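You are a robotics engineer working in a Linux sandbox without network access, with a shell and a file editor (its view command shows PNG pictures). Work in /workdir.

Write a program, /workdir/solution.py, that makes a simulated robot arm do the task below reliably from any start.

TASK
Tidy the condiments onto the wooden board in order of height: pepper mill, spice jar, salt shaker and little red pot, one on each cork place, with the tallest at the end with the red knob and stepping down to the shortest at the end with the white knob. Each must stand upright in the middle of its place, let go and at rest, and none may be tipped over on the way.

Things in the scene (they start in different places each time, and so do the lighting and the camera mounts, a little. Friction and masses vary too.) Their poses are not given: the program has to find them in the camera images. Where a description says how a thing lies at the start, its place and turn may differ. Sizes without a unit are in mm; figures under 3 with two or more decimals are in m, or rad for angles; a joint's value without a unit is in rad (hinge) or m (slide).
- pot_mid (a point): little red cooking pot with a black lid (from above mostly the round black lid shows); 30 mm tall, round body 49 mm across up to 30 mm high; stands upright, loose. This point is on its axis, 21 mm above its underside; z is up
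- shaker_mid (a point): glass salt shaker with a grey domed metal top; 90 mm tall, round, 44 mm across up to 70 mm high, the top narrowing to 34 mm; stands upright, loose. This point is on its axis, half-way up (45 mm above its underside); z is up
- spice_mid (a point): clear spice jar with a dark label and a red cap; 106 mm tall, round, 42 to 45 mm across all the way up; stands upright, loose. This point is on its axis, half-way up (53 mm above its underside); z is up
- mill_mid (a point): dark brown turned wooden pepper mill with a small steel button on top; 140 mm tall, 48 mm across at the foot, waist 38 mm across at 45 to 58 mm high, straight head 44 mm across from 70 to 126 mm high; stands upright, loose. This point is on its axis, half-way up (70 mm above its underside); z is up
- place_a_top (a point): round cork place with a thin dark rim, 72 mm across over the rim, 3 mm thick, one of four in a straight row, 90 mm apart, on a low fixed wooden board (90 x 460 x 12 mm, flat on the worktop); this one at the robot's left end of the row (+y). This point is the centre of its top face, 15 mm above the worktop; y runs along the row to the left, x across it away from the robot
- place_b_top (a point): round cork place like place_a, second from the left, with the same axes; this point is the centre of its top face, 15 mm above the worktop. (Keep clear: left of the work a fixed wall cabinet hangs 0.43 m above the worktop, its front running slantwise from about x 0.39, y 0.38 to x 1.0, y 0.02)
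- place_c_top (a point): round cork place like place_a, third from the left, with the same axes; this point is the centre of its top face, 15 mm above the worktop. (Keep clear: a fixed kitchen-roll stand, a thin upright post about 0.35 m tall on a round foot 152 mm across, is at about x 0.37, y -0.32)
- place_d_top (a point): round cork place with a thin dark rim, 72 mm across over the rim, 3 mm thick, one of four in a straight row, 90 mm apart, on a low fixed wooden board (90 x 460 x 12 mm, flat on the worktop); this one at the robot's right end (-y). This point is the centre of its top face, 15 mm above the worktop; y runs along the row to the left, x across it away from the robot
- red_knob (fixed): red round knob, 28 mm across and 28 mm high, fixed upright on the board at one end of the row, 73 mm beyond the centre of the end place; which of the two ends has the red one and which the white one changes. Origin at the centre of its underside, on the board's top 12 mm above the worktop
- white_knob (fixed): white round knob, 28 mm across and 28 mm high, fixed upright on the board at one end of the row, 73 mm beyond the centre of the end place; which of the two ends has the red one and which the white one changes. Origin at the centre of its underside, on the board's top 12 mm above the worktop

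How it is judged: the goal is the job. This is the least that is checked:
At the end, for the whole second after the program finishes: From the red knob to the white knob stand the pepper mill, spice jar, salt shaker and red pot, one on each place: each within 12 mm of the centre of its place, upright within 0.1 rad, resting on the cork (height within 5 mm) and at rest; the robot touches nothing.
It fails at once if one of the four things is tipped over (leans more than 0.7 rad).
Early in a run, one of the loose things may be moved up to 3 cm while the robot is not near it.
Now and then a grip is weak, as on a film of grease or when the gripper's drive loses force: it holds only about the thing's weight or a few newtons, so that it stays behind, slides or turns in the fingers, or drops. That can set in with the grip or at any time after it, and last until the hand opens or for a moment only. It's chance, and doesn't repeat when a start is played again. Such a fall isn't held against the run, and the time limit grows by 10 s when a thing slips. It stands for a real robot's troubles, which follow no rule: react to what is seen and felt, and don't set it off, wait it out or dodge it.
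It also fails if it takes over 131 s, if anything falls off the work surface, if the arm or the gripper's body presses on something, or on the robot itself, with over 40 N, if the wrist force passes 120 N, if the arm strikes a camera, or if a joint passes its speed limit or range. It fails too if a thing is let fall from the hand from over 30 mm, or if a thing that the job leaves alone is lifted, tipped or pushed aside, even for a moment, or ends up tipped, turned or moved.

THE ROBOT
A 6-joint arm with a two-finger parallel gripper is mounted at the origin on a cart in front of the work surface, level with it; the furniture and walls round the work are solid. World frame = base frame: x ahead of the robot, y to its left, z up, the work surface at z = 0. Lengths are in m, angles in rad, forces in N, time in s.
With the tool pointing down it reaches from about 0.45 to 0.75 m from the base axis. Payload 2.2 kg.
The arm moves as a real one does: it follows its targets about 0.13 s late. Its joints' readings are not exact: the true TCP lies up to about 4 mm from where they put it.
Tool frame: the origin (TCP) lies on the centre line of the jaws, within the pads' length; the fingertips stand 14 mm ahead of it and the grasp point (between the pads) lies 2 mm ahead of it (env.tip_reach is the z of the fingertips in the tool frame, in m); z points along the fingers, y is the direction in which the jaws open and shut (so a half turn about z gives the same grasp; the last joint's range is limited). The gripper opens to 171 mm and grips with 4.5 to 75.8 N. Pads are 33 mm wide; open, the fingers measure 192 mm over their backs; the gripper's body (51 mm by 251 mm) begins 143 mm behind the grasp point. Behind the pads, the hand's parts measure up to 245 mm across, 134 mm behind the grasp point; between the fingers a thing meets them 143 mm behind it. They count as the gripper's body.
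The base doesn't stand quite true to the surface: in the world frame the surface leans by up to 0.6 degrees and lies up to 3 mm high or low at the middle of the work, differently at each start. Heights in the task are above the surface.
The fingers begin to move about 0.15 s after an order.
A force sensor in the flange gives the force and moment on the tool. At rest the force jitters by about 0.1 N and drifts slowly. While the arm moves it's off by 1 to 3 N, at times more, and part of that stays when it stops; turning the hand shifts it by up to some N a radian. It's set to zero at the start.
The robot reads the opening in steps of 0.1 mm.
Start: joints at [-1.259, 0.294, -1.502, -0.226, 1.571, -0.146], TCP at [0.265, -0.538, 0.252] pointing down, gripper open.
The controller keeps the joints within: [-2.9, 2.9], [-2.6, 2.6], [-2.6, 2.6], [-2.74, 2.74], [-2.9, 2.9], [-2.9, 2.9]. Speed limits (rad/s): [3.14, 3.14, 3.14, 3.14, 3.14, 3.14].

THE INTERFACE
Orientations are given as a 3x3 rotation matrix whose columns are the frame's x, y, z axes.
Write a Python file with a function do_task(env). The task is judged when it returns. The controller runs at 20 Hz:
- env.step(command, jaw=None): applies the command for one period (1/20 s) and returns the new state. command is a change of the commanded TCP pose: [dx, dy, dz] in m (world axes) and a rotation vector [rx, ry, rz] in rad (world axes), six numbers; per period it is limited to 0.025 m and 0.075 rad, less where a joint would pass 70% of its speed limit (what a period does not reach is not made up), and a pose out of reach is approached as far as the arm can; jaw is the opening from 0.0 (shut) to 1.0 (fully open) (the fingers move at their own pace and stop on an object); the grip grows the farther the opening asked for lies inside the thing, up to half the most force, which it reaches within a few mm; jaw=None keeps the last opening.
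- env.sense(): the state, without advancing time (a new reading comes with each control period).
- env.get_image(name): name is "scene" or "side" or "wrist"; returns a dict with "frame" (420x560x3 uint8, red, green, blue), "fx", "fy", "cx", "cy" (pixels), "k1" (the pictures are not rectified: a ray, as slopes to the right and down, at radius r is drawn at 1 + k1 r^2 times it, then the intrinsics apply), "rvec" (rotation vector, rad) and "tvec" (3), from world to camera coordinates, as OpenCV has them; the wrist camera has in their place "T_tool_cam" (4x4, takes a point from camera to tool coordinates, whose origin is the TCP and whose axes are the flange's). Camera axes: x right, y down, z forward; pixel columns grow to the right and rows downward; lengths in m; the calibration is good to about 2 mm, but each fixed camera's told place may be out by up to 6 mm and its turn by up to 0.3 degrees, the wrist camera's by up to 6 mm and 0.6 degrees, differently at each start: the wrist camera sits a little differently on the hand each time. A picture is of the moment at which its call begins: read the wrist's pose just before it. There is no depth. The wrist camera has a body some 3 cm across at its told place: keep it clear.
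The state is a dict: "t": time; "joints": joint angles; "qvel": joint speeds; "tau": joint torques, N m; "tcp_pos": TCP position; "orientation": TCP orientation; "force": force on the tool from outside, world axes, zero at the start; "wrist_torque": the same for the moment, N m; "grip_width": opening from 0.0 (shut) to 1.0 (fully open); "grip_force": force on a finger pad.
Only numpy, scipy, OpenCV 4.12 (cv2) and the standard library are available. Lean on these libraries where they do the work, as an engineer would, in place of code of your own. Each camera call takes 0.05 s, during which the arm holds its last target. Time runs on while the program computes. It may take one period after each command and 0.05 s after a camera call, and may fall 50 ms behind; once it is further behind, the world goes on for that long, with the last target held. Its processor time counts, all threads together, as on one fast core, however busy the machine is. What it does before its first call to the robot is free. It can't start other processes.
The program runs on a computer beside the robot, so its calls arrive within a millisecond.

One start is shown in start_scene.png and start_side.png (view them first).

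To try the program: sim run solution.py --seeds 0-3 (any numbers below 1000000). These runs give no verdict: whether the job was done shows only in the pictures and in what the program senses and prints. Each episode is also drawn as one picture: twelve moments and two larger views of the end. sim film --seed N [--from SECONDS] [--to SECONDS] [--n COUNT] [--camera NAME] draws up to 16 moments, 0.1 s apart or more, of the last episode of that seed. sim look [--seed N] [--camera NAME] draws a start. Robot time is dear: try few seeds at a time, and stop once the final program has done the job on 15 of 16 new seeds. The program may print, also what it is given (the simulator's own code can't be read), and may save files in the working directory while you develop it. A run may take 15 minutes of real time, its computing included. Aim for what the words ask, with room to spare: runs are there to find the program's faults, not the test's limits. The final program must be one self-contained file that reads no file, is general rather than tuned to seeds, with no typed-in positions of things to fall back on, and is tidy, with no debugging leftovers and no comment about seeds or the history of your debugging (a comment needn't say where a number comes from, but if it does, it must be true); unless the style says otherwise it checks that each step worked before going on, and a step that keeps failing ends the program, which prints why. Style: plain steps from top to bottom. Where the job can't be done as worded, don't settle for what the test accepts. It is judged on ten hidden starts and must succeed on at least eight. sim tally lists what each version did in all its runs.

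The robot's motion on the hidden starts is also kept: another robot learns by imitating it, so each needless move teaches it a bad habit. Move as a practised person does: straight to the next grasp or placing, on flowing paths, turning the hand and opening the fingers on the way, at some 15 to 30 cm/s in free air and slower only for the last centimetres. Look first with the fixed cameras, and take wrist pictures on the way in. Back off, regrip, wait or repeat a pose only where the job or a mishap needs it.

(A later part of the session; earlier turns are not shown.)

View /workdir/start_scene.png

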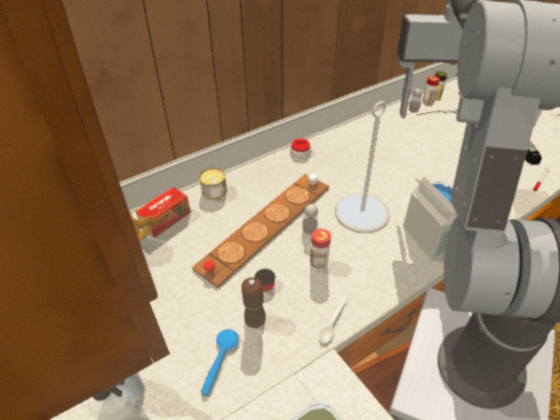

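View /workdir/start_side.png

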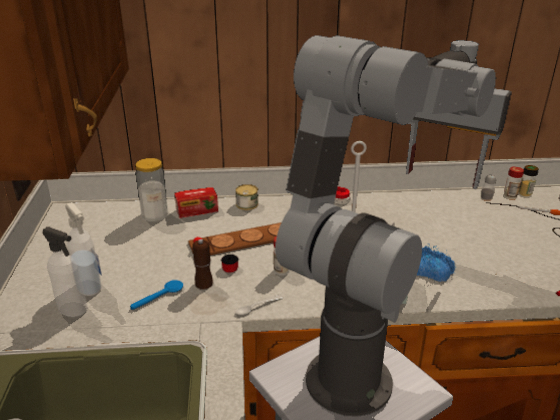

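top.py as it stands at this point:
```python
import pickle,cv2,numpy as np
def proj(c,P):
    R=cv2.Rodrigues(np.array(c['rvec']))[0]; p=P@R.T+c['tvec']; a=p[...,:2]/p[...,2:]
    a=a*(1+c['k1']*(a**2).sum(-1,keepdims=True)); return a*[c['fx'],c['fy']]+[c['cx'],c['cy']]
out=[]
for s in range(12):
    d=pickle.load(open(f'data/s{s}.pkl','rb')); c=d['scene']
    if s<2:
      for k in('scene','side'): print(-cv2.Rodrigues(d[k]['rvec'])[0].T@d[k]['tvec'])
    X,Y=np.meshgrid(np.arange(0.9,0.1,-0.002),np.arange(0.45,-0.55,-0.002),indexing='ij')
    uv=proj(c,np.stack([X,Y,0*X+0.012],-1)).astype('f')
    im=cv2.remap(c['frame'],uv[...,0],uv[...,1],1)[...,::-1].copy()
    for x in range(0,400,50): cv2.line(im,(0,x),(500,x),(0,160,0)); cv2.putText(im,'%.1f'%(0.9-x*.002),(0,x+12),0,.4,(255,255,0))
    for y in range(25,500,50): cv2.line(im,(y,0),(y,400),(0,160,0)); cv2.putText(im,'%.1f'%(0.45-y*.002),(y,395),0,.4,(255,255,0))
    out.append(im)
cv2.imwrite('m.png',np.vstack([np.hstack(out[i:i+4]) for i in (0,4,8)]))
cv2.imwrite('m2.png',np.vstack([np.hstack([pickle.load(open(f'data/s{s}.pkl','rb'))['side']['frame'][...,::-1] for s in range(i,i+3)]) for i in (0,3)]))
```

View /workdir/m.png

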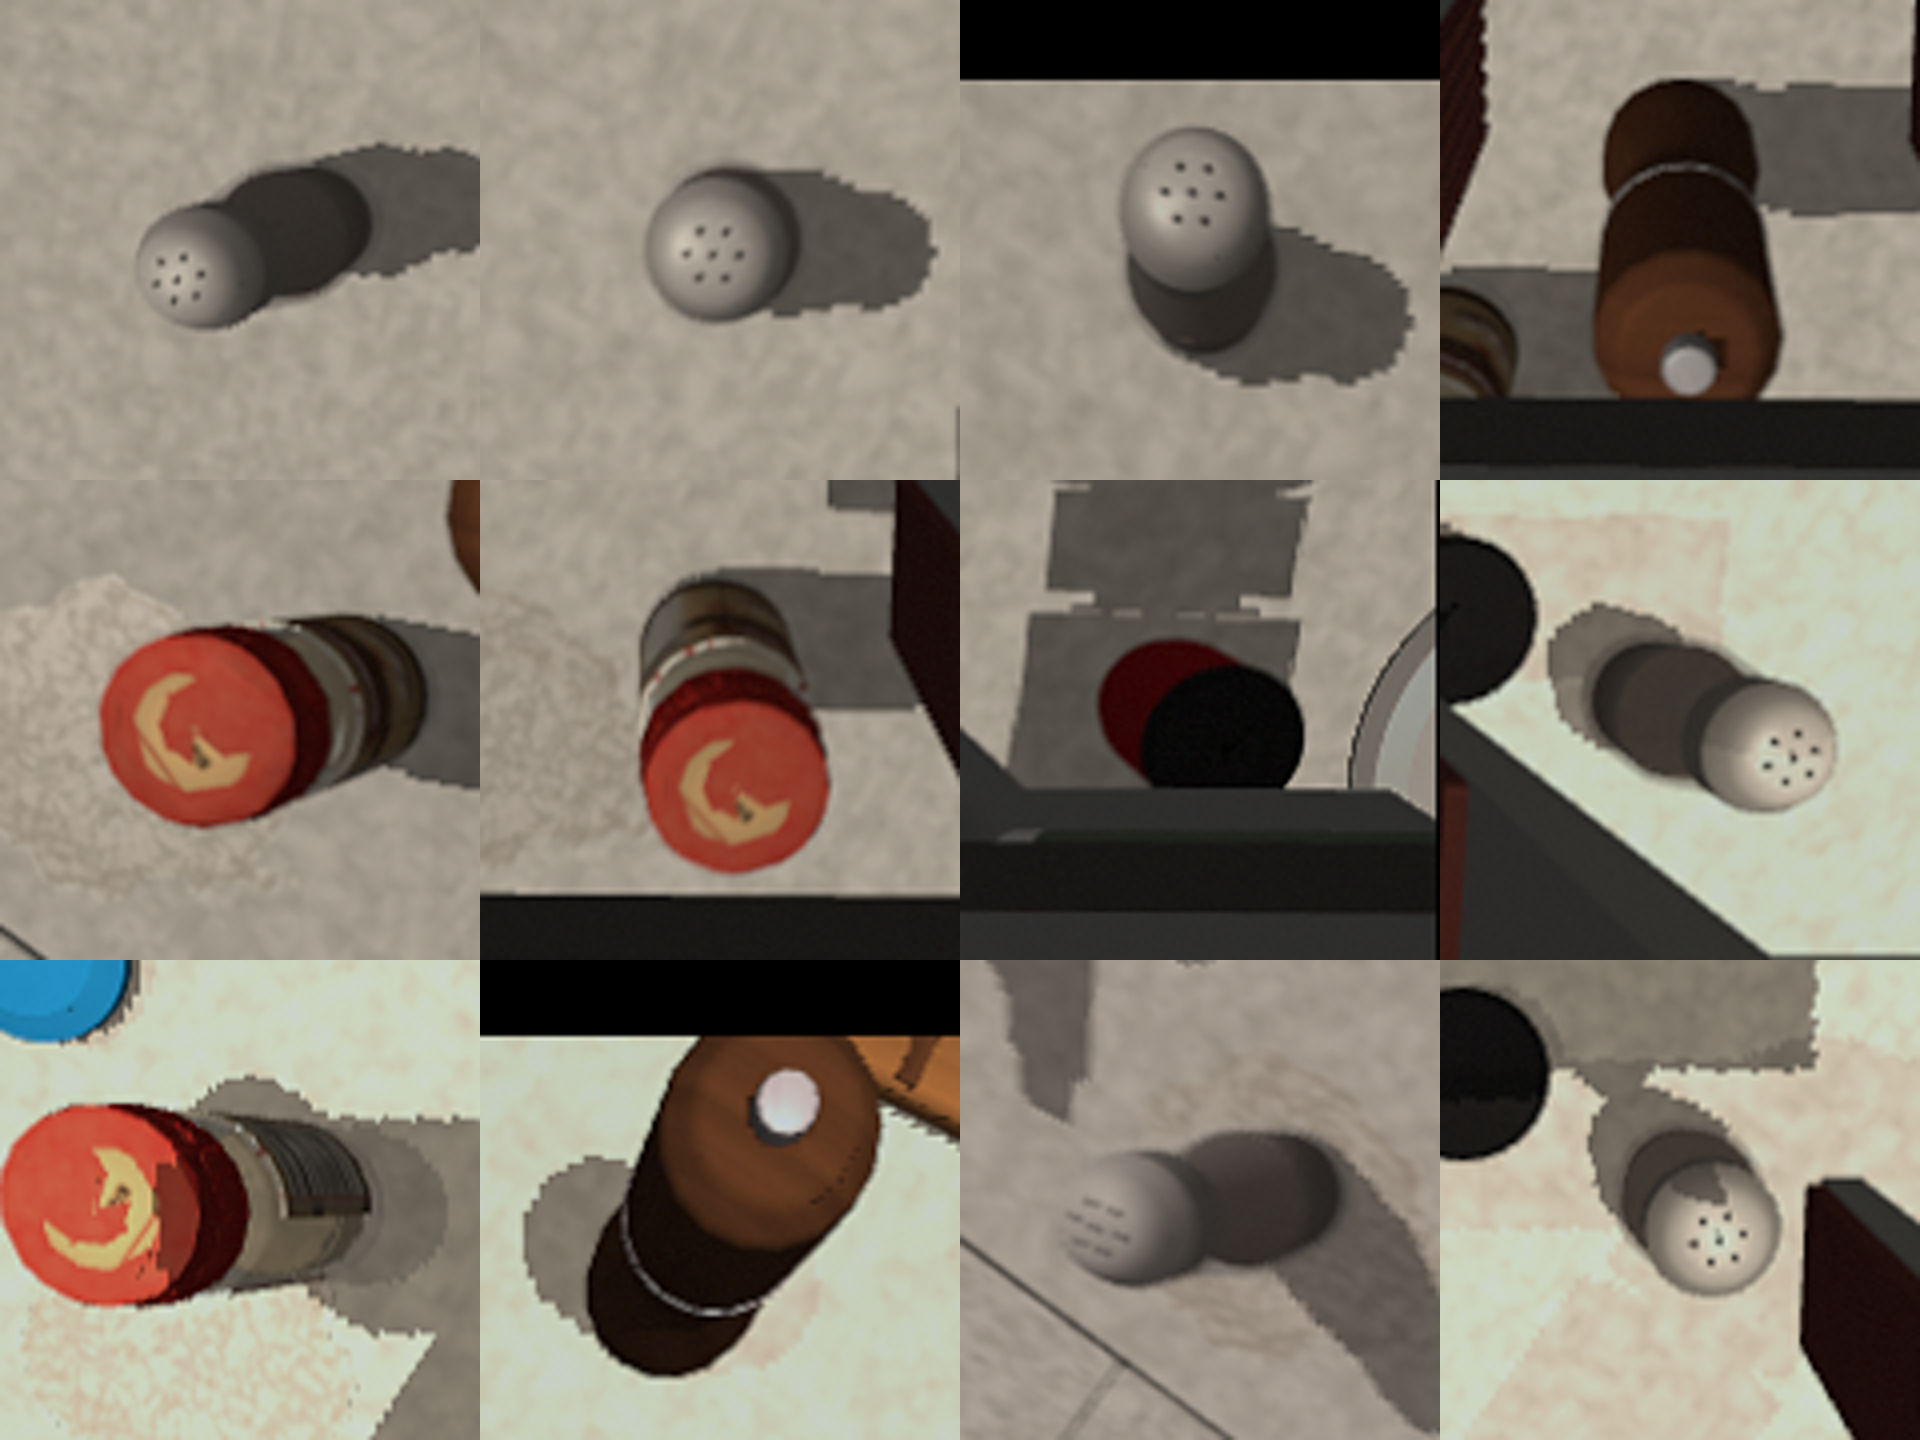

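```bash
cd /workdir; cat > p1.py <<'E'
"""Stand four condiments on the board's cork places, tallest at the red knob.

The scene camera finds the board and the things; wrist pictures taken on the way in
correct them.  Grasps and paths are chosen with a sphere model of the hand and wrist,
because the wrist hangs lower than the roll stand's top when the hand is at the board.
"""
import itertools

import cv2
import numpy as np
from scipy.interpolate import BSpline
from scipy.optimize import least_squares

cv2.setNumThreads(1)

UP = np.array([0.0, 0.0, 1.0])

# The board
CORK_TOP, BOARD_TOP = 0.015, 0.012
BOARD_HALF = np.array([0.045, 0.230])
PLACE_Y = np.array([0.135, 0.045, -0.045, -0.135])    # along the row, from left to right
KNOB_Y = np.array([0.208, -0.208])
RIM_RADIUS = 0.035

# The hand
JAW_SPAN, PAD_HALF, TIP = 0.171, 0.0165, 0.014

# Planes of View.colours
RED, BROWN, BLACK, GREY, PALE, WOOD = range(6)


class Failure(Exception):
    """A step has failed for good."""


class Thing:
    """A loose round thing: its shape and looks, and where it is believed to stand."""

    def __init__(self, name, width, grasp_height, profile, bands, rims):
        self.name, self.width, self.grasp_height = name, width / 1000, grasp_height / 1000
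        heights, radii = np.array(profile).T / 1000
        self.height, self.radius = heights[-1], radii.max()
        steps = np.linspace(0, self.height, 13)
        self.ring_z = np.union1d(heights, steps[np.abs(steps[:, None] - heights).min(1) > 0.003])
        self.ring_r = np.interp(self.ring_z, heights, radii)
        self.rims = np.isin(np.round(self.ring_z * 1000), rims)     # rings that show as edges
        self.bands = [(low / 1000, high / 1000, colour) for low, high, colour in bands]
        self.foot = None    # centre of its underside
        self.place = None   # index of its place on the board


def make_things():
    """The four things from tallest to shortest; profiles are (height, radius) in mm."""
    return [
        Thing("pepper mill", 44, 88,
              [(0, 23), (12, 24), (45, 19), (58, 19), (70, 22), (124, 22), (132, 15), (134, 6), (140, 6)],
              [(0, 55, BROWN), (68, 132, BROWN), (140, 140, PALE)], [140]),
        Thing("spice jar", 44, 70, [(0, 21), (84, 21), (86, 22.5), (106, 22)],
              [(88, 106, RED)], [86, 106]),
        Thing("salt shaker", 44, 52,
              [(0, 17), (10, 20), (40, 20), (60, 16), (66, 17), (76, 17), (85, 12), (90, 4)],
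              [(5, 58, GREY), (80, 90, PALE)], [66]),
        Thing("red pot", 49, 22, [(0, 22), (22, 24), (30, 24.5)],
              [(0, 16, RED), (30, 30, BLACK)], [30]),
    ]


# ---------------------------------------------------------------- pictures

def ramp(value, zero, one):
    return np.clip((value - zero) / (one - zero), 0, 1)


def grid(reach, step, dims=2):
    """Offsets on a square grid round zero."""
    count = int(round(reach / step))
    axis = np.arange(-count, count + 1) * step
    return np.stack(np.meshgrid(*[axis] * dims), -1).reshape(-1, dims)


def sample(image, pixels):
    """Interpolated values at a 2-D array of pixels; zero outside the picture."""
    return cv2.remap(image, np.ascontiguousarray(pixels, np.float32), None, cv2.INTER_LINEAR)


class View:
    """A picture, its camera's pose, and the edge and colour maps that shapes are matched to."""

    def __init__(self, picture, rotation, centre):
        self.rotation, self.centre = rotation, centre       # camera axes and place in the world
        self.focal = np.array([picture["fx"], picture["fy"]])
        self.middle = np.array([picture["cx"], picture["cy"]])
        self.k1 = picture["k1"]
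        frame = cv2.GaussianBlur(picture["frame"].astype(np.float32), (5, 5), 0.9)
        coarse = frame[::8, ::8].reshape(-1, 3)
        brightness = coarse.sum(1)
        worktop = np.median(coarse[brightness >= np.percentile(brightness, 70)], axis=0)
        red, green, blue = (plane / white for plane, white in zip(cv2.split(frame), worktop))
        self.value = (red + green + blue) / 3
        self.light = np.log(self.value + 0.1)
        self.redness = (red - green) / (red + green + 0.1)
        self.yellowness = (green - blue) / (red + green + 0.1)
        self.open = np.ones_like(red)                       # 0 where the hand hides the scene

    def project(self, points):
        local = (points - self.centre) @ self.rotation
        slopes = local[..., :2] / np.maximum(local[..., 2:], 0.01)
        spread = np.minimum(slopes[..., :1] ** 2 + slopes[..., 1:] ** 2, 2.0)
        return slopes * (1 + self.k1 * spread) * self.focal + self.middle

    def colours(self, window=np.s_[:, :]):
        """How well each pixel fits each colour class, from 0 to 1."""
        value, red, yellow = self.value[window], self.redness[window], self.yellowness[window]
        neutral = ramp(np.abs(red) + np.abs(yellow), 0.14, 0.07)
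        return [ramp(red - yellow, 0.10, 0.22),
                ramp(value, 0.65, 0.45) * ramp(red, 0.02, 0.08) * ramp(red - 2 * yellow, 0.28, 0.14),
                ramp(value, 0.45, 0.28) * ramp(red, 0.10, 0.04),
                ramp(value, 0.85, 0.65) * ramp(value, 0.12, 0.22) * neutral,
                ramp(value, 0.3, 0.55) * neutral,
                ramp(yellow, 0.06, 0.12) * ramp(red, 0.02, 0.06)]

    def edges(self, window=np.s_[:, :]):
        """Edge strength, levelling off at 1, times the cosine and sine of twice its direction."""
        cos2 = sin2 = power = 0
        for plane in (self.light[window], 1.5 * self.redness[window]):
            du, dv = (cv2.Sobel(plane, cv2.CV_32F, *order, scale=1 / 8) for order in ((1, 0), (0, 1)))
            cos2, sin2, power = cos2 + du * du - dv * dv, sin2 + 2 * du * dv, power + du * du + dv * dv
        size = np.sqrt(power) + 1e-6
        scale = 1 / (size * (size + 0.05))
        return cos2 * scale, sin2 * scale


def fixed_view(env, name):
    picture = env.get_image(name)
    rotation = cv2.Rodrigues(np.asarray(picture["rvec"], float))[0].T
    return View(picture, rotation, -rotation @ picture["tvec"])


def wrist_view(picture, state, mount):
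    """The view of a wrist picture, with the fingers and the gripper's body masked out."""
    hand, tcp = state["orientation"], state["tcp_pos"]
    view = View(picture, hand @ mount[:3, :3], tcp + hand @ mount[:3, 3])
    gap = state["grip_width"] * JAW_SPAN / 2
    boxes = [((-0.03, 0.027), (-0.13, 0.13), (-0.16, -0.130))]
    boxes += [((-0.018, 0.018), (side * (gap - 0.001), side * (gap + 0.013)), (-0.14, TIP + 0.001))
              for side in (-1, 1)]
    for box in boxes:
        corners = view.project(tcp + np.array(list(itertools.product(*box))) @ hand.T)
        cv2.fillConvexPoly(view.open, cv2.convexHull(np.round(corners).astype(np.int32)), 0)
    view.open = cv2.erode(view.open, np.ones((5, 5), np.uint8))
    return view


def calibrate_mount(picture, state):
    """Shift and roll the wrist camera's told pose until the pads are drawn where they show."""
    told = np.asarray(picture["T_tool_cam"], float)
    view = View(picture, told[:3, :3], told[:3, 3])
    gap = state["grip_width"] * JAW_SPAN / 2
    points, outward = [], []
    for side in (-1, 1):
        for share in np.linspace(0, 1, 12):
            points += [(0.024 * share - 0.012, side * gap, TIP), (-PAD_HALF, side * gap, 0.008 - 0.04 * share)]
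            outward += [(0, 0, 1), (-1, 0, 0)]
    points, outward = np.array(points), np.array(outward)
    pixels = view.project(points)
    along = view.project(points + 0.001 * np.cross(outward, (0, 1, 0))) - pixels
    normals = along[:, ::-1] * (1, -1) / np.linalg.norm(along, axis=1, keepdims=True)
    normals *= np.sign(((view.project(points + 0.001 * outward) - pixels) * normals).sum(1, keepdims=True))
    steps = np.arange(-14, 14, 0.25)
    profiles = sample(view.light, pixels[:, None] + steps[:, None] * normals[:, None])
    edges = pixels + normals * (steps[np.argmax(profiles[:, 6:] - profiles[:, :-6], 1)] + 0.75)[:, None]

    def misfit(change):
        view.centre = told[:3, 3] + change[:3]
        view.rotation = cv2.Rodrigues(UP * change[3])[0] @ told[:3, :3]
        return np.append(((view.project(points) - edges) * normals).sum(1), change / (0.01, 0.01, 0.01, 0.01))

    misfit(least_squares(misfit, np.zeros(4), loss="soft_l1", f_scale=0.5, x_scale=0.01).x)
    mount = np.eye(4)
    mount[:3, :3], mount[:3, 3] = view.rotation, view.centre
    return mount


# ---------------------------------------------------------------- finding the things

def shape_points(thing, foot, axis, eye):
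    """Outline points with their tangents, and coloured surface points, that show from the eye."""
    across = np.cross(axis, (0.6, 0.7, 0.4))
    across /= np.linalg.norm(across)
    frame = np.stack([across, np.cross(axis, across), axis], 1)
    angles = np.arange(28) * 2 * np.pi / 28
    spokes = np.stack([np.cos(angles), np.sin(angles), 0 * angles], 1)
    rings = thing.ring_r[:, None, None] * spokes + thing.ring_z[:, None, None] * UP
    eye = (eye - foot) @ frame

    def covered(points):
        """For each point and ring: does the point's line of sight go through the ring, and before it?"""
        share = (thing.ring_z - points[..., 2:]) / (eye[2] - points[..., 2:] + 1e-9)
        x, y = (points[..., i:i + 1] + share * (eye[i] - points[..., i:i + 1]) for i in (0, 1))
        through = x * x + y * y < (thing.ring_r - 0.0003) ** 2
        return through.any(-1), (through & (share > 0)).any(-1)

    inside, hidden = covered(rings)
    outline = ~inside | (thing.rims[:, None] & ~hidden)
    tangents = np.broadcast_to(spokes[:, [1, 0, 2]] * (-1, 1, 0), rings.shape)[outline]
    patches = []
    for low, high, colour in thing.bands:
        heights = np.linspace(low, high, 5)
        radii = np.interp(heights, thing.ring_z, thing.ring_r)
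        if high == thing.height:
            radii[-1] *= 0.8
        points = (radii[:, None, None] * spokes[::2] + heights[:, None, None] * UP).reshape(-1, 3)
        points = points[~covered(points)[1]] * (0.85, 0.85, 1)
        if len(points):
            patches.append((foot + points @ frame.T, colour))
    return foot + rings[outline] @ frame.T, tangents @ frame.T, patches


class Matcher:
    """Scores small shifts of a thing against one picture."""

    def __init__(self, view, thing, foot, reach, axis=UP):
        self.view = view
        self.outline, tangents, self.patches = shape_points(thing, foot, axis, view.centre)
        pixels = view.project(self.outline)
        du, dv = (view.project(self.outline + 0.001 * tangents) - pixels).T
        self.cos2, self.sin2 = np.stack([dv * dv - du * du, -2 * du * dv]) / (du * du + dv * dv + 1e-9)
        depth = max(((self.outline - view.centre) @ view.rotation[:, 2]).min(), 0.05)
        margin = 1.3 * reach * view.focal[0] / depth + 4
        size = np.array(view.open.shape[::-1])
        self.corner = np.clip(pixels.min(0) - margin, 0, size - 4).astype(int)
        end = np.clip(pixels.max(0) + margin, self.corner + 4, size).astype(int)
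        window = np.s_[self.corner[1]:end[1], self.corner[0]:end[0]]
        shown = view.open[window]
        self.edges = cv2.merge([plane * shown for plane in view.edges(window)] + [shown])
        self.colours = [plane * shown + 0.4 * (1 - shown) for plane in view.colours(window)]

    def pixels(self, points, shifts):
        base = self.view.project(points)
        slopes = (self.view.project(points + 0.001 * np.eye(3)[:, None]) - base) * 1000
        moves = shifts.astype(np.float32) @ slopes.reshape(3, -1).astype(np.float32)
        return moves.reshape(len(shifts), -1, 2) + (base - self.corner).astype(np.float32)

    def scores(self, shifts):
        """The match of each shift (about 0 for none, towards 1 for a perfect one) and the share in sight."""
        found = sample(self.edges, self.pixels(self.outline, shifts))
        shown = found[..., 2].mean(1)
        edge = (found[..., 0] @ self.cos2 + found[..., 1] @ self.sin2) / len(self.cos2)
        colour = np.mean([sample(self.colours[kind], self.pixels(points, shifts)).mean(1)
                          for points, kind in self.patches], axis=0)
        return edge / np.maximum(shown, 0.75) * (0.25 + 0.75 * colour) + 0.15 * colour, shown


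def level(offsets):
    return np.column_stack([offsets, np.zeros(len(offsets))])


def locate(view, thing, guess, reach, axis=UP):
    """The best match within reach of the guess: the thing's foot, the score and the share in sight."""
    matcher = Matcher(view, thing, guess, reach, axis)
    shifts = level(grid(reach, 0.002))
    foot = guess + shifts[np.argmax(matcher.scores(shifts)[0])]
    matcher = Matcher(view, thing, foot, 0.003, axis)
    shifts = level(grid(0.003, 0.0005))
    scores, shown = matcher.scores(shifts)
    best = np.argmax(scores)
    return foot + shifts[best], scores[best], shown[best]
E
cat > t1.py <<'E'
import pickle,time,sys,glob
from p1 import *
np.set_printoptions(precision=4,suppress=True,linewidth=150)
class Env:
    def __init__(s,d):s.d=d
    def get_image(s,n):return s.d[n]
def draw(im,view,th,foot,S,col=(0,255,0),axis=UP):
    for p in view.project(shape_points(th,foot,axis,view.centre)[0]): cv2.circle(im,((p+.5)*S).astype(int),0,col)
def search(v,th):
    res=[locate(v,th,np.array([x,y,0]),.036) for x in np.arange(.36,.68,.07) for y in np.arange(-.23,.2,.07)]
    res.sort(key=lambda r:-r[1]);sec=[r for r in res if np.linalg.norm(r[0]-res[0][0])>.025][0]
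    return res[0],sec
if __name__=='__main__':
  o=[];F={}
  for s in range(14):
    d=pickle.load(open(f'data/s{s}.pkl','rb'));m=calibrate_mount(d['wrist'],d['s'])
    v=fixed_view(Env(d),'scene');t=time.time();im=cv2.resize(d['scene']['frame'][...,::-1],None,fx=2.5,fy=2.5,interpolation=2)
    L=[]
    for th in make_things():
        a,b=search(v,th);L.append(f'{a[0][:2]} {a[1]:.2f}/{b[1]:.2f}');draw(im,v,th,a[0],2.5);F[s,th.name]=a[0]
    print(s,*L,round(time.time()-t,2),((m-d['wrist']['T_tool_cam'])[:3,3]*1000).round(1),m[0,0].round(4))
    o.append(im[425:900,412:912])
  pickle.dump(F,open('data/F.pkl','wb'))
  cv2.imwrite('m.png',np.vstack([np.hstack(o[i:i+4]) for i in(0,4,8)]))
E
OMP_NUM_THREADS=1 python3 t1.py
```

View /workdir/m.png

```text
0 [ 0.471 -0.133] 0.60/0.23 [ 0.3775 -0.176 ] 0.70/0.27 [0.421  0.0935] 0.65/0.33 [0.5975 0.002 ] 0.55/0.45 1.99 [ 1.9 -0.4  5.6] -0.0074
1 [0.4675 0.0275] 0.80/0.25 [ 0.4375 -0.1125] 0.65/0.27 [0.589  0.0515] 0.60/0.37 [ 0.46  -0.185] 0.43/0.40 1.68 [1.2 4.5 4.7] -0.0035
2 [ 0.49 -0.01] 0.66/0.37 [0.432 0.065] 0.70/0.37 [0.6005 0.0355] 0.57/0.33 [ 0.391 -0.176] 0.66/0.47 1.85 [ 2.7 -1.7  3. ] 0.0062
3 [ 0.398 -0.181] 0.69/0.29 [ 0.4655 -0.097 ] 0.79/0.32 [0.5785 0.0515] 0.67/0.34 [0.46   0.0705] 0.76/0.50 1.91 [-1.3  0.5  6.6] -0.0028
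4 [0.5925 0.014 ] 0.62/0.39 [ 0.398 -0.183] 0.72/0.27 [ 0.4995 -0.065 ] 0.61/0.40 [0.4635 0.0295] 0.60/0.44 1.37 [-2.8  0.4 -0.6] -0.0059
5 [ 0.6025 -0.0135] 0.63/0.37 [0.438 0.103] 0.86/0.34 [ 0.4245 -0.1405] 0.65/0.30 [ 0.448  -0.0725] 0.68/0.53 1.41 [-6.  -1.9  2.2] 0.0055
6 [ 0.48  -0.134] 0.63/0.26 [0.4465 0.116 ] 0.75/0.22 [ 0.4415 -0.0245] 0.64/0.41 [0.524 0.037] 0.62/0.49 1.49 [-0.8 -1.2  8.5] -0.004
7 [ 0.546  -0.0525] 0.59/0.28 [ 0.406 -0.144] 0.74/0.25 [0.4505 0.0345] 0.68/0.39 [ 0.469 -0.061] 0.61/0.42 1.42 [-0.8  1.6  5.8] -0.0048
8 [ 0.4415 -0.055 ] 0.62/0.34 [0.599  0.0465] 0.74/0.25 [ 0.4515 -0.189 ] 0.56/0.41 [0.415  0.1045] 0.54/0.45 2.27 [0.1 0.9 5.4] 0.0074
9 [ 0.3795 -0.1755] 0.69/0.32 [0.445 0.103] 0.82/0.38 [ 0.5755 -0.0275] 0.65/0.33 [ 0.47  -0.059] 0.68/0.53 2.4 [-1.7 -2.8  5.1] 0.0013
10 [0.6155 0.0525] 0.61/0.27 [0.4355 0.0855] 0.72/0.31 [ 0.4625 -0.2165] 0.52/0.36 [ 0.4325 -0.06  ] 0.54/0.50 2.28 [1.7 4.4 0.8] -0.0029
11 [ 0.4605 -0.1805] 0.55/0.29 [ 0.4165 -0.0985] 0.60/0.35 [0.409 0.122] 0.53/0.33 [ 0.502  -0.0305] 0.71/0.50 2.26 [ 3.  -3.1  2. ] 0.0059
12 [0.411 0.122] 0.87/0.33 [ 0.4425 -0.224 ] 0.63/0.32 [ 0.494  -0.1085] 0.64/0.39 [0.5415 0.0325] 0.72/0.21 1.84 [-2.9  1.1  8.1] -0.001
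13 [ 0.546 -0.019] 0.70/0.30 [0.415  0.1025] 0.81/0.34 [ 0.421  -0.0005] 0.65/0.35 [ 0.407 -0.139] 0.70/0.52 2.05 [-1.6 -4.   6.4] 0.005
```

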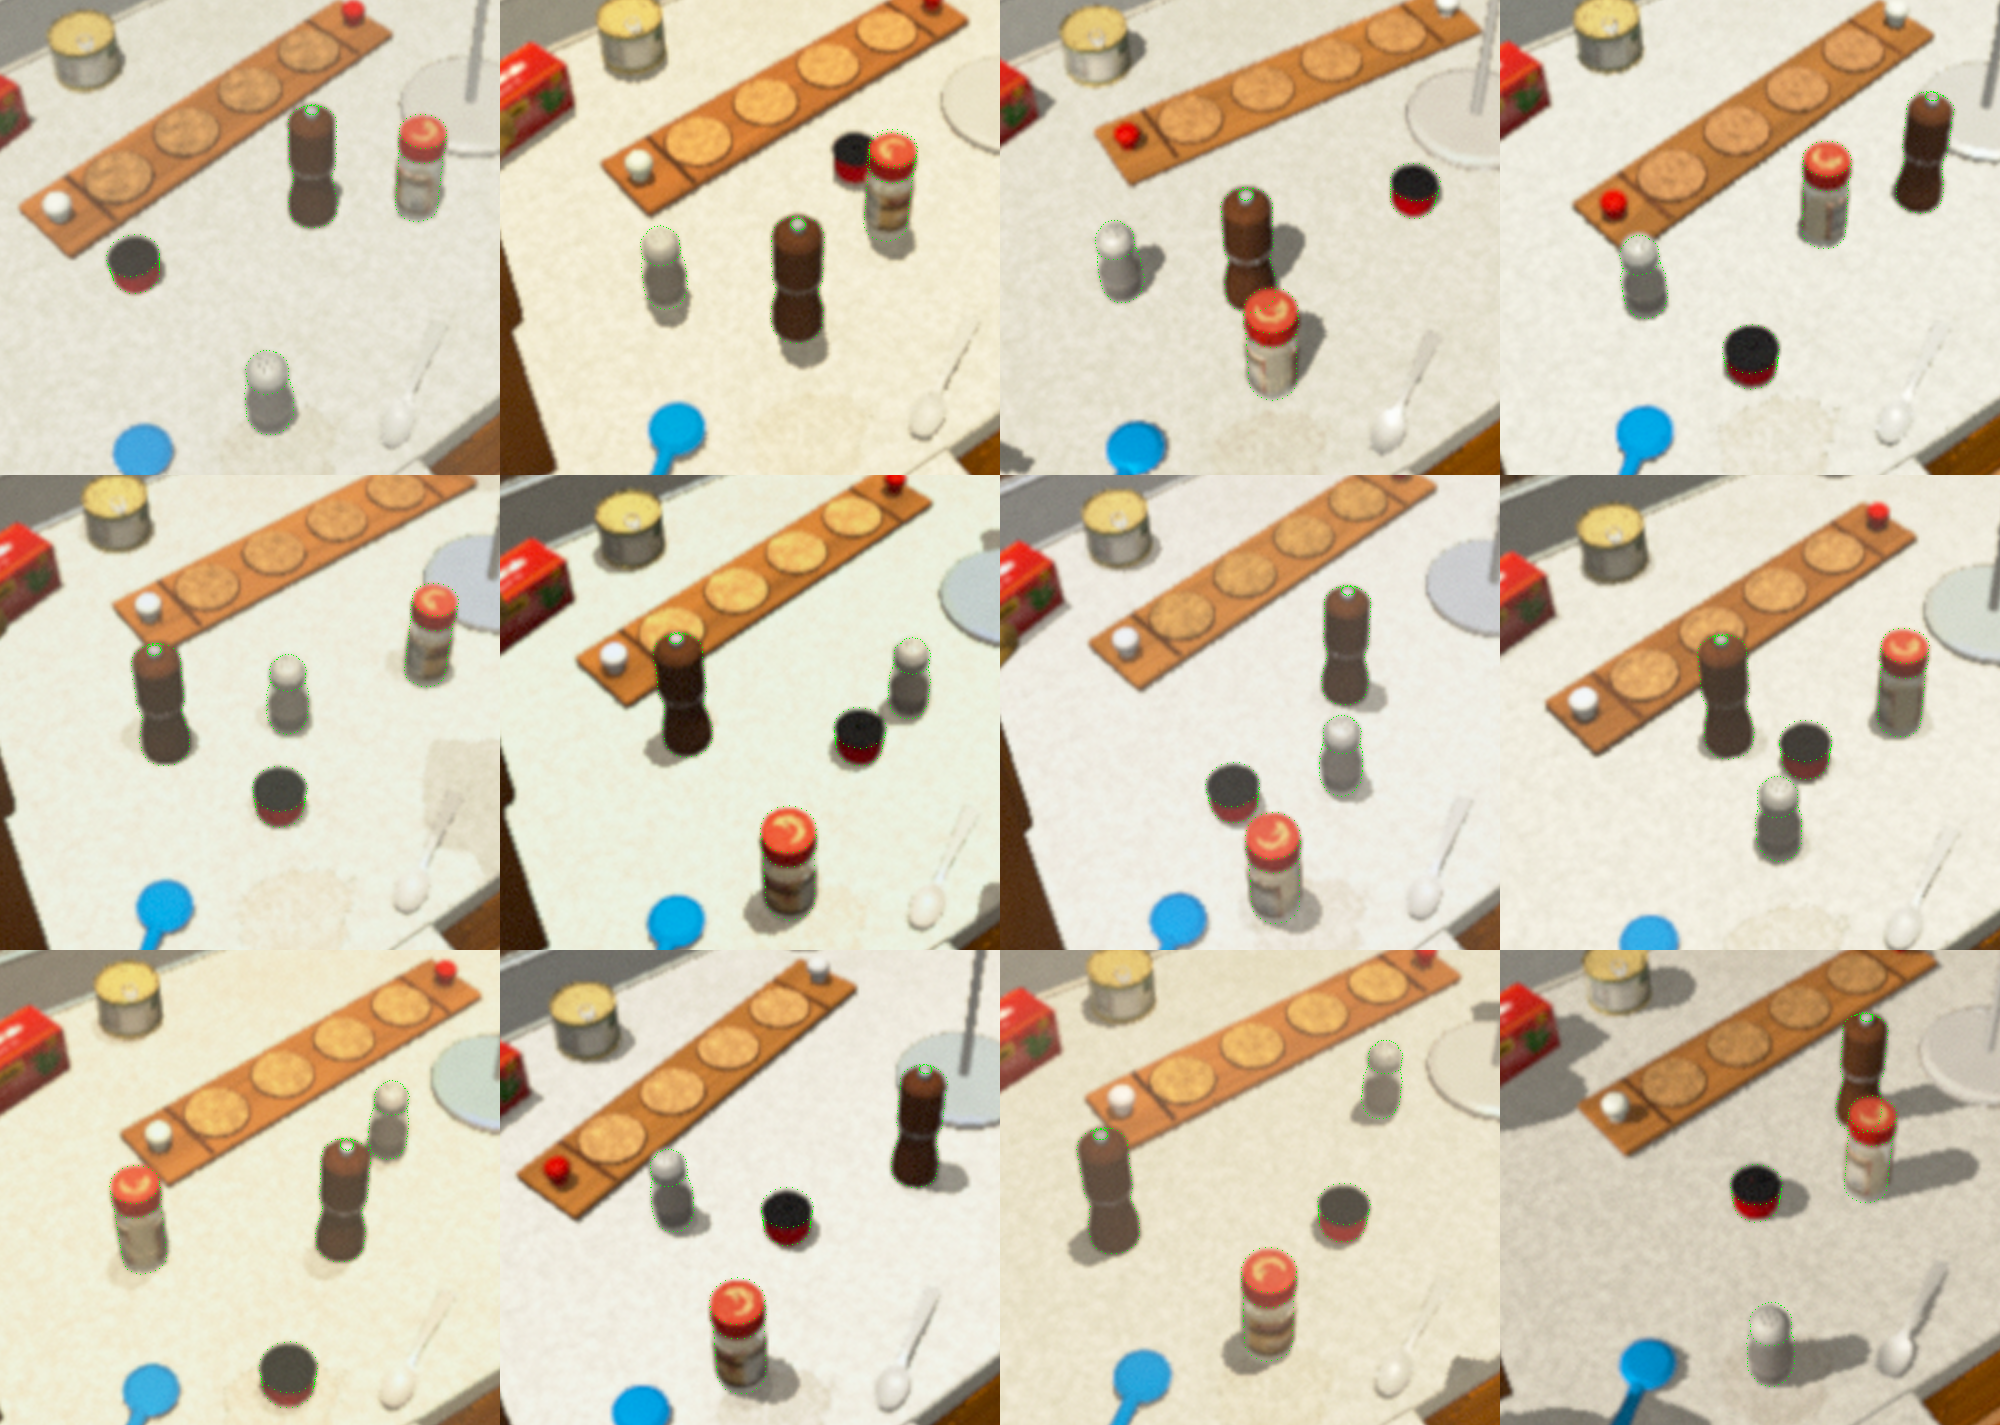

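```bash
cd /workdir; python3 - <<'E'
s=open('p1.py').read()
s=s.replace("JAW_SPAN, PAD_HALF, TIP = 0.171, 0.0165, 0.014","JAW_SPAN, PAD_HALF, TIP, PAD_END = 0.171, 0.0165, 0.014, 0.010")
s=s.replace("side * gap, TIP), (-PAD_HALF, side * gap, 0.008 - 0.04 * share)]","side * gap, PAD_END), (-PAD_HALF, side * gap, 0.005 - 0.04 * share)]")
s=s.replace("""        colour = np.mean([sample(self.colours[kind], self.pixels(points, shifts)).mean(1)
                          for points, kind in self.patches], axis=0)
""","""        bands = [sample(self.colours[kind], self.pixels(points, shifts)).mean(1) for points, kind in self.patches]
        colour = (np.mean(bands, axis=0) + np.min(bands, axis=0)) / 2
""")
s=s.replace("""    def colours(self""","""    def hide(self, points):
        \"\"\"Mask out the convex body round the points.\"\"\"
        hull = cv2.convexHull(np.round(self.project(points)).astype(np.int32))
        cv2.fillConvexPoly(self.open, hull, 0)
        cv2.polylines(self.open, [hull], True, 0, 3)

    def colours(self""")
s=s.replace("""        corners = view.project(tcp + np.array(list(itertools.product(*box))) @ hand.T)
        cv2.fillConvexPoly(view.open, cv2.convexHull(np.round(corners).astype(np.int32)), 0)
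    view.open = cv2.erode(view.open, np.ones((5, 5), np.uint8))
""","""        view.hide(tcp + np.array(list(itertools.product(*box))) @ hand.T)
""")
s+='''

def search(view, thing):
    """The best match anywhere within the arm's working area."""
    shifts = level(grid(0.048, 0.004))
    peaks = []
    for x, y in itertools.product(np.arange(0.37, 0.70, 0.1), np.arange(-0.24, 0.20, 0.1)):
        tile = np.array([x, y, 0.0])
        scores = Matcher(view, thing, tile, 0.048).scores(shifts)[0]
        peaks.append((scores.max(), tile + shifts[np.argmax(scores)]))
    peaks.sort(key=lambda peak: -peak[0])
    return max((locate(view, thing, foot, 0.006) for _, foot in peaks[:3]), key=lambda match: match[1])


# ---------------------------------------------------------------- finding the board

class Board:
    """The board's pose: x, y, the worktop's height there, and the heading across the row."""

    def __init__(self, view):
        self.sightings = []
        self.find(view)
        self.prior = self.pose.copy()

    def points(self, across, along, height, pose=None):
        x, y, z, heading = self.pose if pose is None else pose
        cos, sin = np.cos(heading), np.sin(heading)
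        return np.stack(np.broadcast_arrays(x + cos * across - sin * along, y + sin * across + cos * along,
                                            z + height), -1)

    def place(self, index):
        return self.points(0.0, PLACE_Y[index], CORK_TOP)

    def find(self, view):
        """Fit the board's rectangle to the wood-coloured area, and tell the knobs apart."""
        cell = 0.002
        x, y = np.meshgrid(np.arange(0.35, 0.80, cell), np.arange(-0.60, 0.15, cell))
        wood = sample(view.colours()[WOOD] * ramp(view.value, 0.3, 0.45),
                      view.project(np.stack([x, y, 0 * x + BOARD_TOP], -1)))
        blobs = cv2.findContours((wood > 0.5).astype(np.uint8), cv2.RETR_EXTERNAL, cv2.CHAIN_APPROX_NONE)[0]
        best = (0, None)
        size = np.round((BOARD_HALF[::-1] * 2 / cell)).astype(int)
        for heading in np.arange(-0.9, 0.3, 0.02):
            turn = cv2.getRotationMatrix2D((wood.shape[1] / 2, wood.shape[0] / 2), np.degrees(heading), 1)
            turned = cv2.warpAffine(wood, turn, wood.shape[::-1])
            inner = cv2.boxFilter(turned, -1, tuple(size[::-1] | 1), normalize=False, borderType=cv2.BORDER_CONSTANT)
            outer = cv2.boxFilter(turned, -1, tuple((size[::-1] | 1) + 12), normalize=False,
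                                  borderType=cv2.BORDER_CONSTANT)
            _, score, _, spot = cv2.minMaxLoc((2 * inner - outer) / size.prod())
            if score > best[0]:
                centre = cv2.invertAffineTransform(turn) @ (*spot, 1) * cell + (x[0, 0], y[0, 0])
                best = (score, np.array([*centre, 0.0, heading]))
        if best[0] < 0.5:
            raise Failure("the board is not to be seen")
        self.pose, self.score = best[1], best[0]
        patch = grid(0.008, 0.002)
        knobs = self.points(patch[:, 0], KNOB_Y[:, None] + patch[:, 1], BOARD_TOP + 0.018)
        left, right = sample(view.colours()[RED], view.project(knobs)).mean(1)
        if abs(left - right) < 0.2:
            raise Failure("the red knob can't be told from the white one")
        self.red_left = left > right
        self.lr = left, right

    def refine(self, view):
        """Look for the places' dark rims in a wrist view and fit the pose to all sightings so far."""
        angles = np.arange(32) * 2 * np.pi / 32
        circle = level(np.column_stack([np.cos(angles), np.sin(angles)]))
        shifts = level(grid(0.006, 0.001) if len(self.sightings) > 3 else grid(0.018, 0.0015))
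        out=[]
        for index in range(4):
            centre = self.place(index)
            if sample(view.open, view.project(centre + RIM_RADIUS * circle[None])).mean() < 0.8:
                continue
            base = view.project(centre)
            moves = (view.project(centre + shifts) - base)[:, None]
            inner, rim, outer = (sample(view.light, view.project(centre + (RIM_RADIUS + offset) * circle) + moves)
                                 for offset in (-0.0035, 0, 0.0035))
            scores = np.clip((inner + outer) / 2 - rim, -0.15, 0.15).mean(1)
            if scores.max() > 0.04:
                weights = np.maximum(scores - 0.8 * scores.max(), 0)
                seen = centre + weights @ shifts / weights.sum()
                self.sightings.append((index, seen, seen - view.centre))
                out.append((index,seen,scores.max()))
        if self.sightings:
            self.fit()
        return out

    def fit(self):
        indices, seen, rays = map(np.array, zip(*self.sightings[-24:]))
        weights = 0.4 / np.linalg.norm(rays, axis=1, keepdims=True)

        def misfit(pose):
            miss = self.points(0.0, PLACE_Y[indices], CORK_TOP, pose) - seen
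            miss = miss[:, :2] - rays[:, :2] * miss[:, 2:] / rays[:, 2:]
            return np.append(miss * weights * 1000, (pose - self.prior) / (0.01, 0.01, 0.004, 0.02))

        self.pose = least_squares(misfit, self.pose, loss="soft_l1", x_scale=0.01, max_nfev=8).x
'''
open('p1.py','w').write(s)
E
cat > t2.py <<'E'
from t1 import *
def scene(d):
    v=fixed_view(Env(d),'scene');b=Board(v);T=make_things();L=[]
    for i in(0,1,3,2):
        th=T[i];th.foot,sc,sh=search(v,th);L.append(f'{th.foot[:2]} {sc:.2f}');v.hide(shape_points(th,th.foot,UP,v.centre)[0])
    return b,T,L
if __name__=='__main__':
  for s in range(14):
    d=pickle.load(open(f'data/s{s}.pkl','rb'));t=time.time();b,T,L=scene(d);print(s,*L,b.pose,round(b.score,2),np.round(b.lr,2),round(time.time()-t,2))
  o=[]
  for s in('w2','w5','w11','ex1'):
    l,I=pickle.load(open(f'data/{s}.pkl','rb'));b,T,L=scene(I[0]);m=calibrate_mount(I[0]['wrist'],I[0]['s']);print(s,L,b.pose,m[:3,3])
    for k,d in enumerate(I):
        if 'wrist' not in d: continue
        t=time.time();v=wrist_view(d['wrist'],d['s'],m);t1=time.time();r=b.refine(v);t2=time.time()
        im=cv2.resize(d['wrist']['frame'][...,::-1],None,fx=1.5,fy=1.5,interpolation=2);X=[]
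        for th in T:
            if sample(v.open,v.project(th.foot+UP*th.height)[None,None])[0,0]<.9: continue
            f,sc,sh=locate(v,th,th.foot,.04);X.append(f'{th.name[-4:]} {((f-th.foot)[:2]*1000).round(1)} {sc:.2f} {sh:.2f}');draw(im,v,th,f,1.5)
        print(k,'%.0f %.0f %.0f'%((t1-t)*1e3,(t2-t1)*1e3,(time.time()-t2)*1e3),b.pose,[f'{i}:{((p-b.place(i))[:2]*1000).round(1)} {c:.2f}' for i,p,c in r],X)
        if s=='ex1':print('   mount',calibrate_mount(d['wrist'],d['s'])[:3,3])
        im[cv2.resize(v.open,None,fx=1.5,fy=1.5)<.5,0]+=60
        if k in(14,18) or(s=='ex1' and k in(3,4)):o.append(im[:510])
  cv2.imwrite('m.png',np.vstack([np.hstack(o[i:i+2]) for i in(0,2,4,6)]))
E
OMP_NUM_THREADS=1 python3 t2.py
```

View /workdir/m.png

```text
Traceback (most recent call last):
  File "/workdir/t2.py", line 9, in <module>
    d=pickle.load(open(f'data/s{s}.pkl','rb'));t=time.time();b,T,L=scene(d);print(s,*L,b.pose,round(b.score,2),np.round(b.lr,2),round(time.time()-t,2))
                                                                   ~~~~~^^^
  File "/workdir/t2.py", line 5, in scene
    th=T[i];th.foot,sc,sh=search(v,th);L.append(f'{th.foot[:2]} {sc:.2f}');v.hide(shape_points(th,th.foot,UP,v.centre)[0])
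            ^^^^^^^^^^^^^
ValueError: not enough values to unpack (expected 3, got 2)
```

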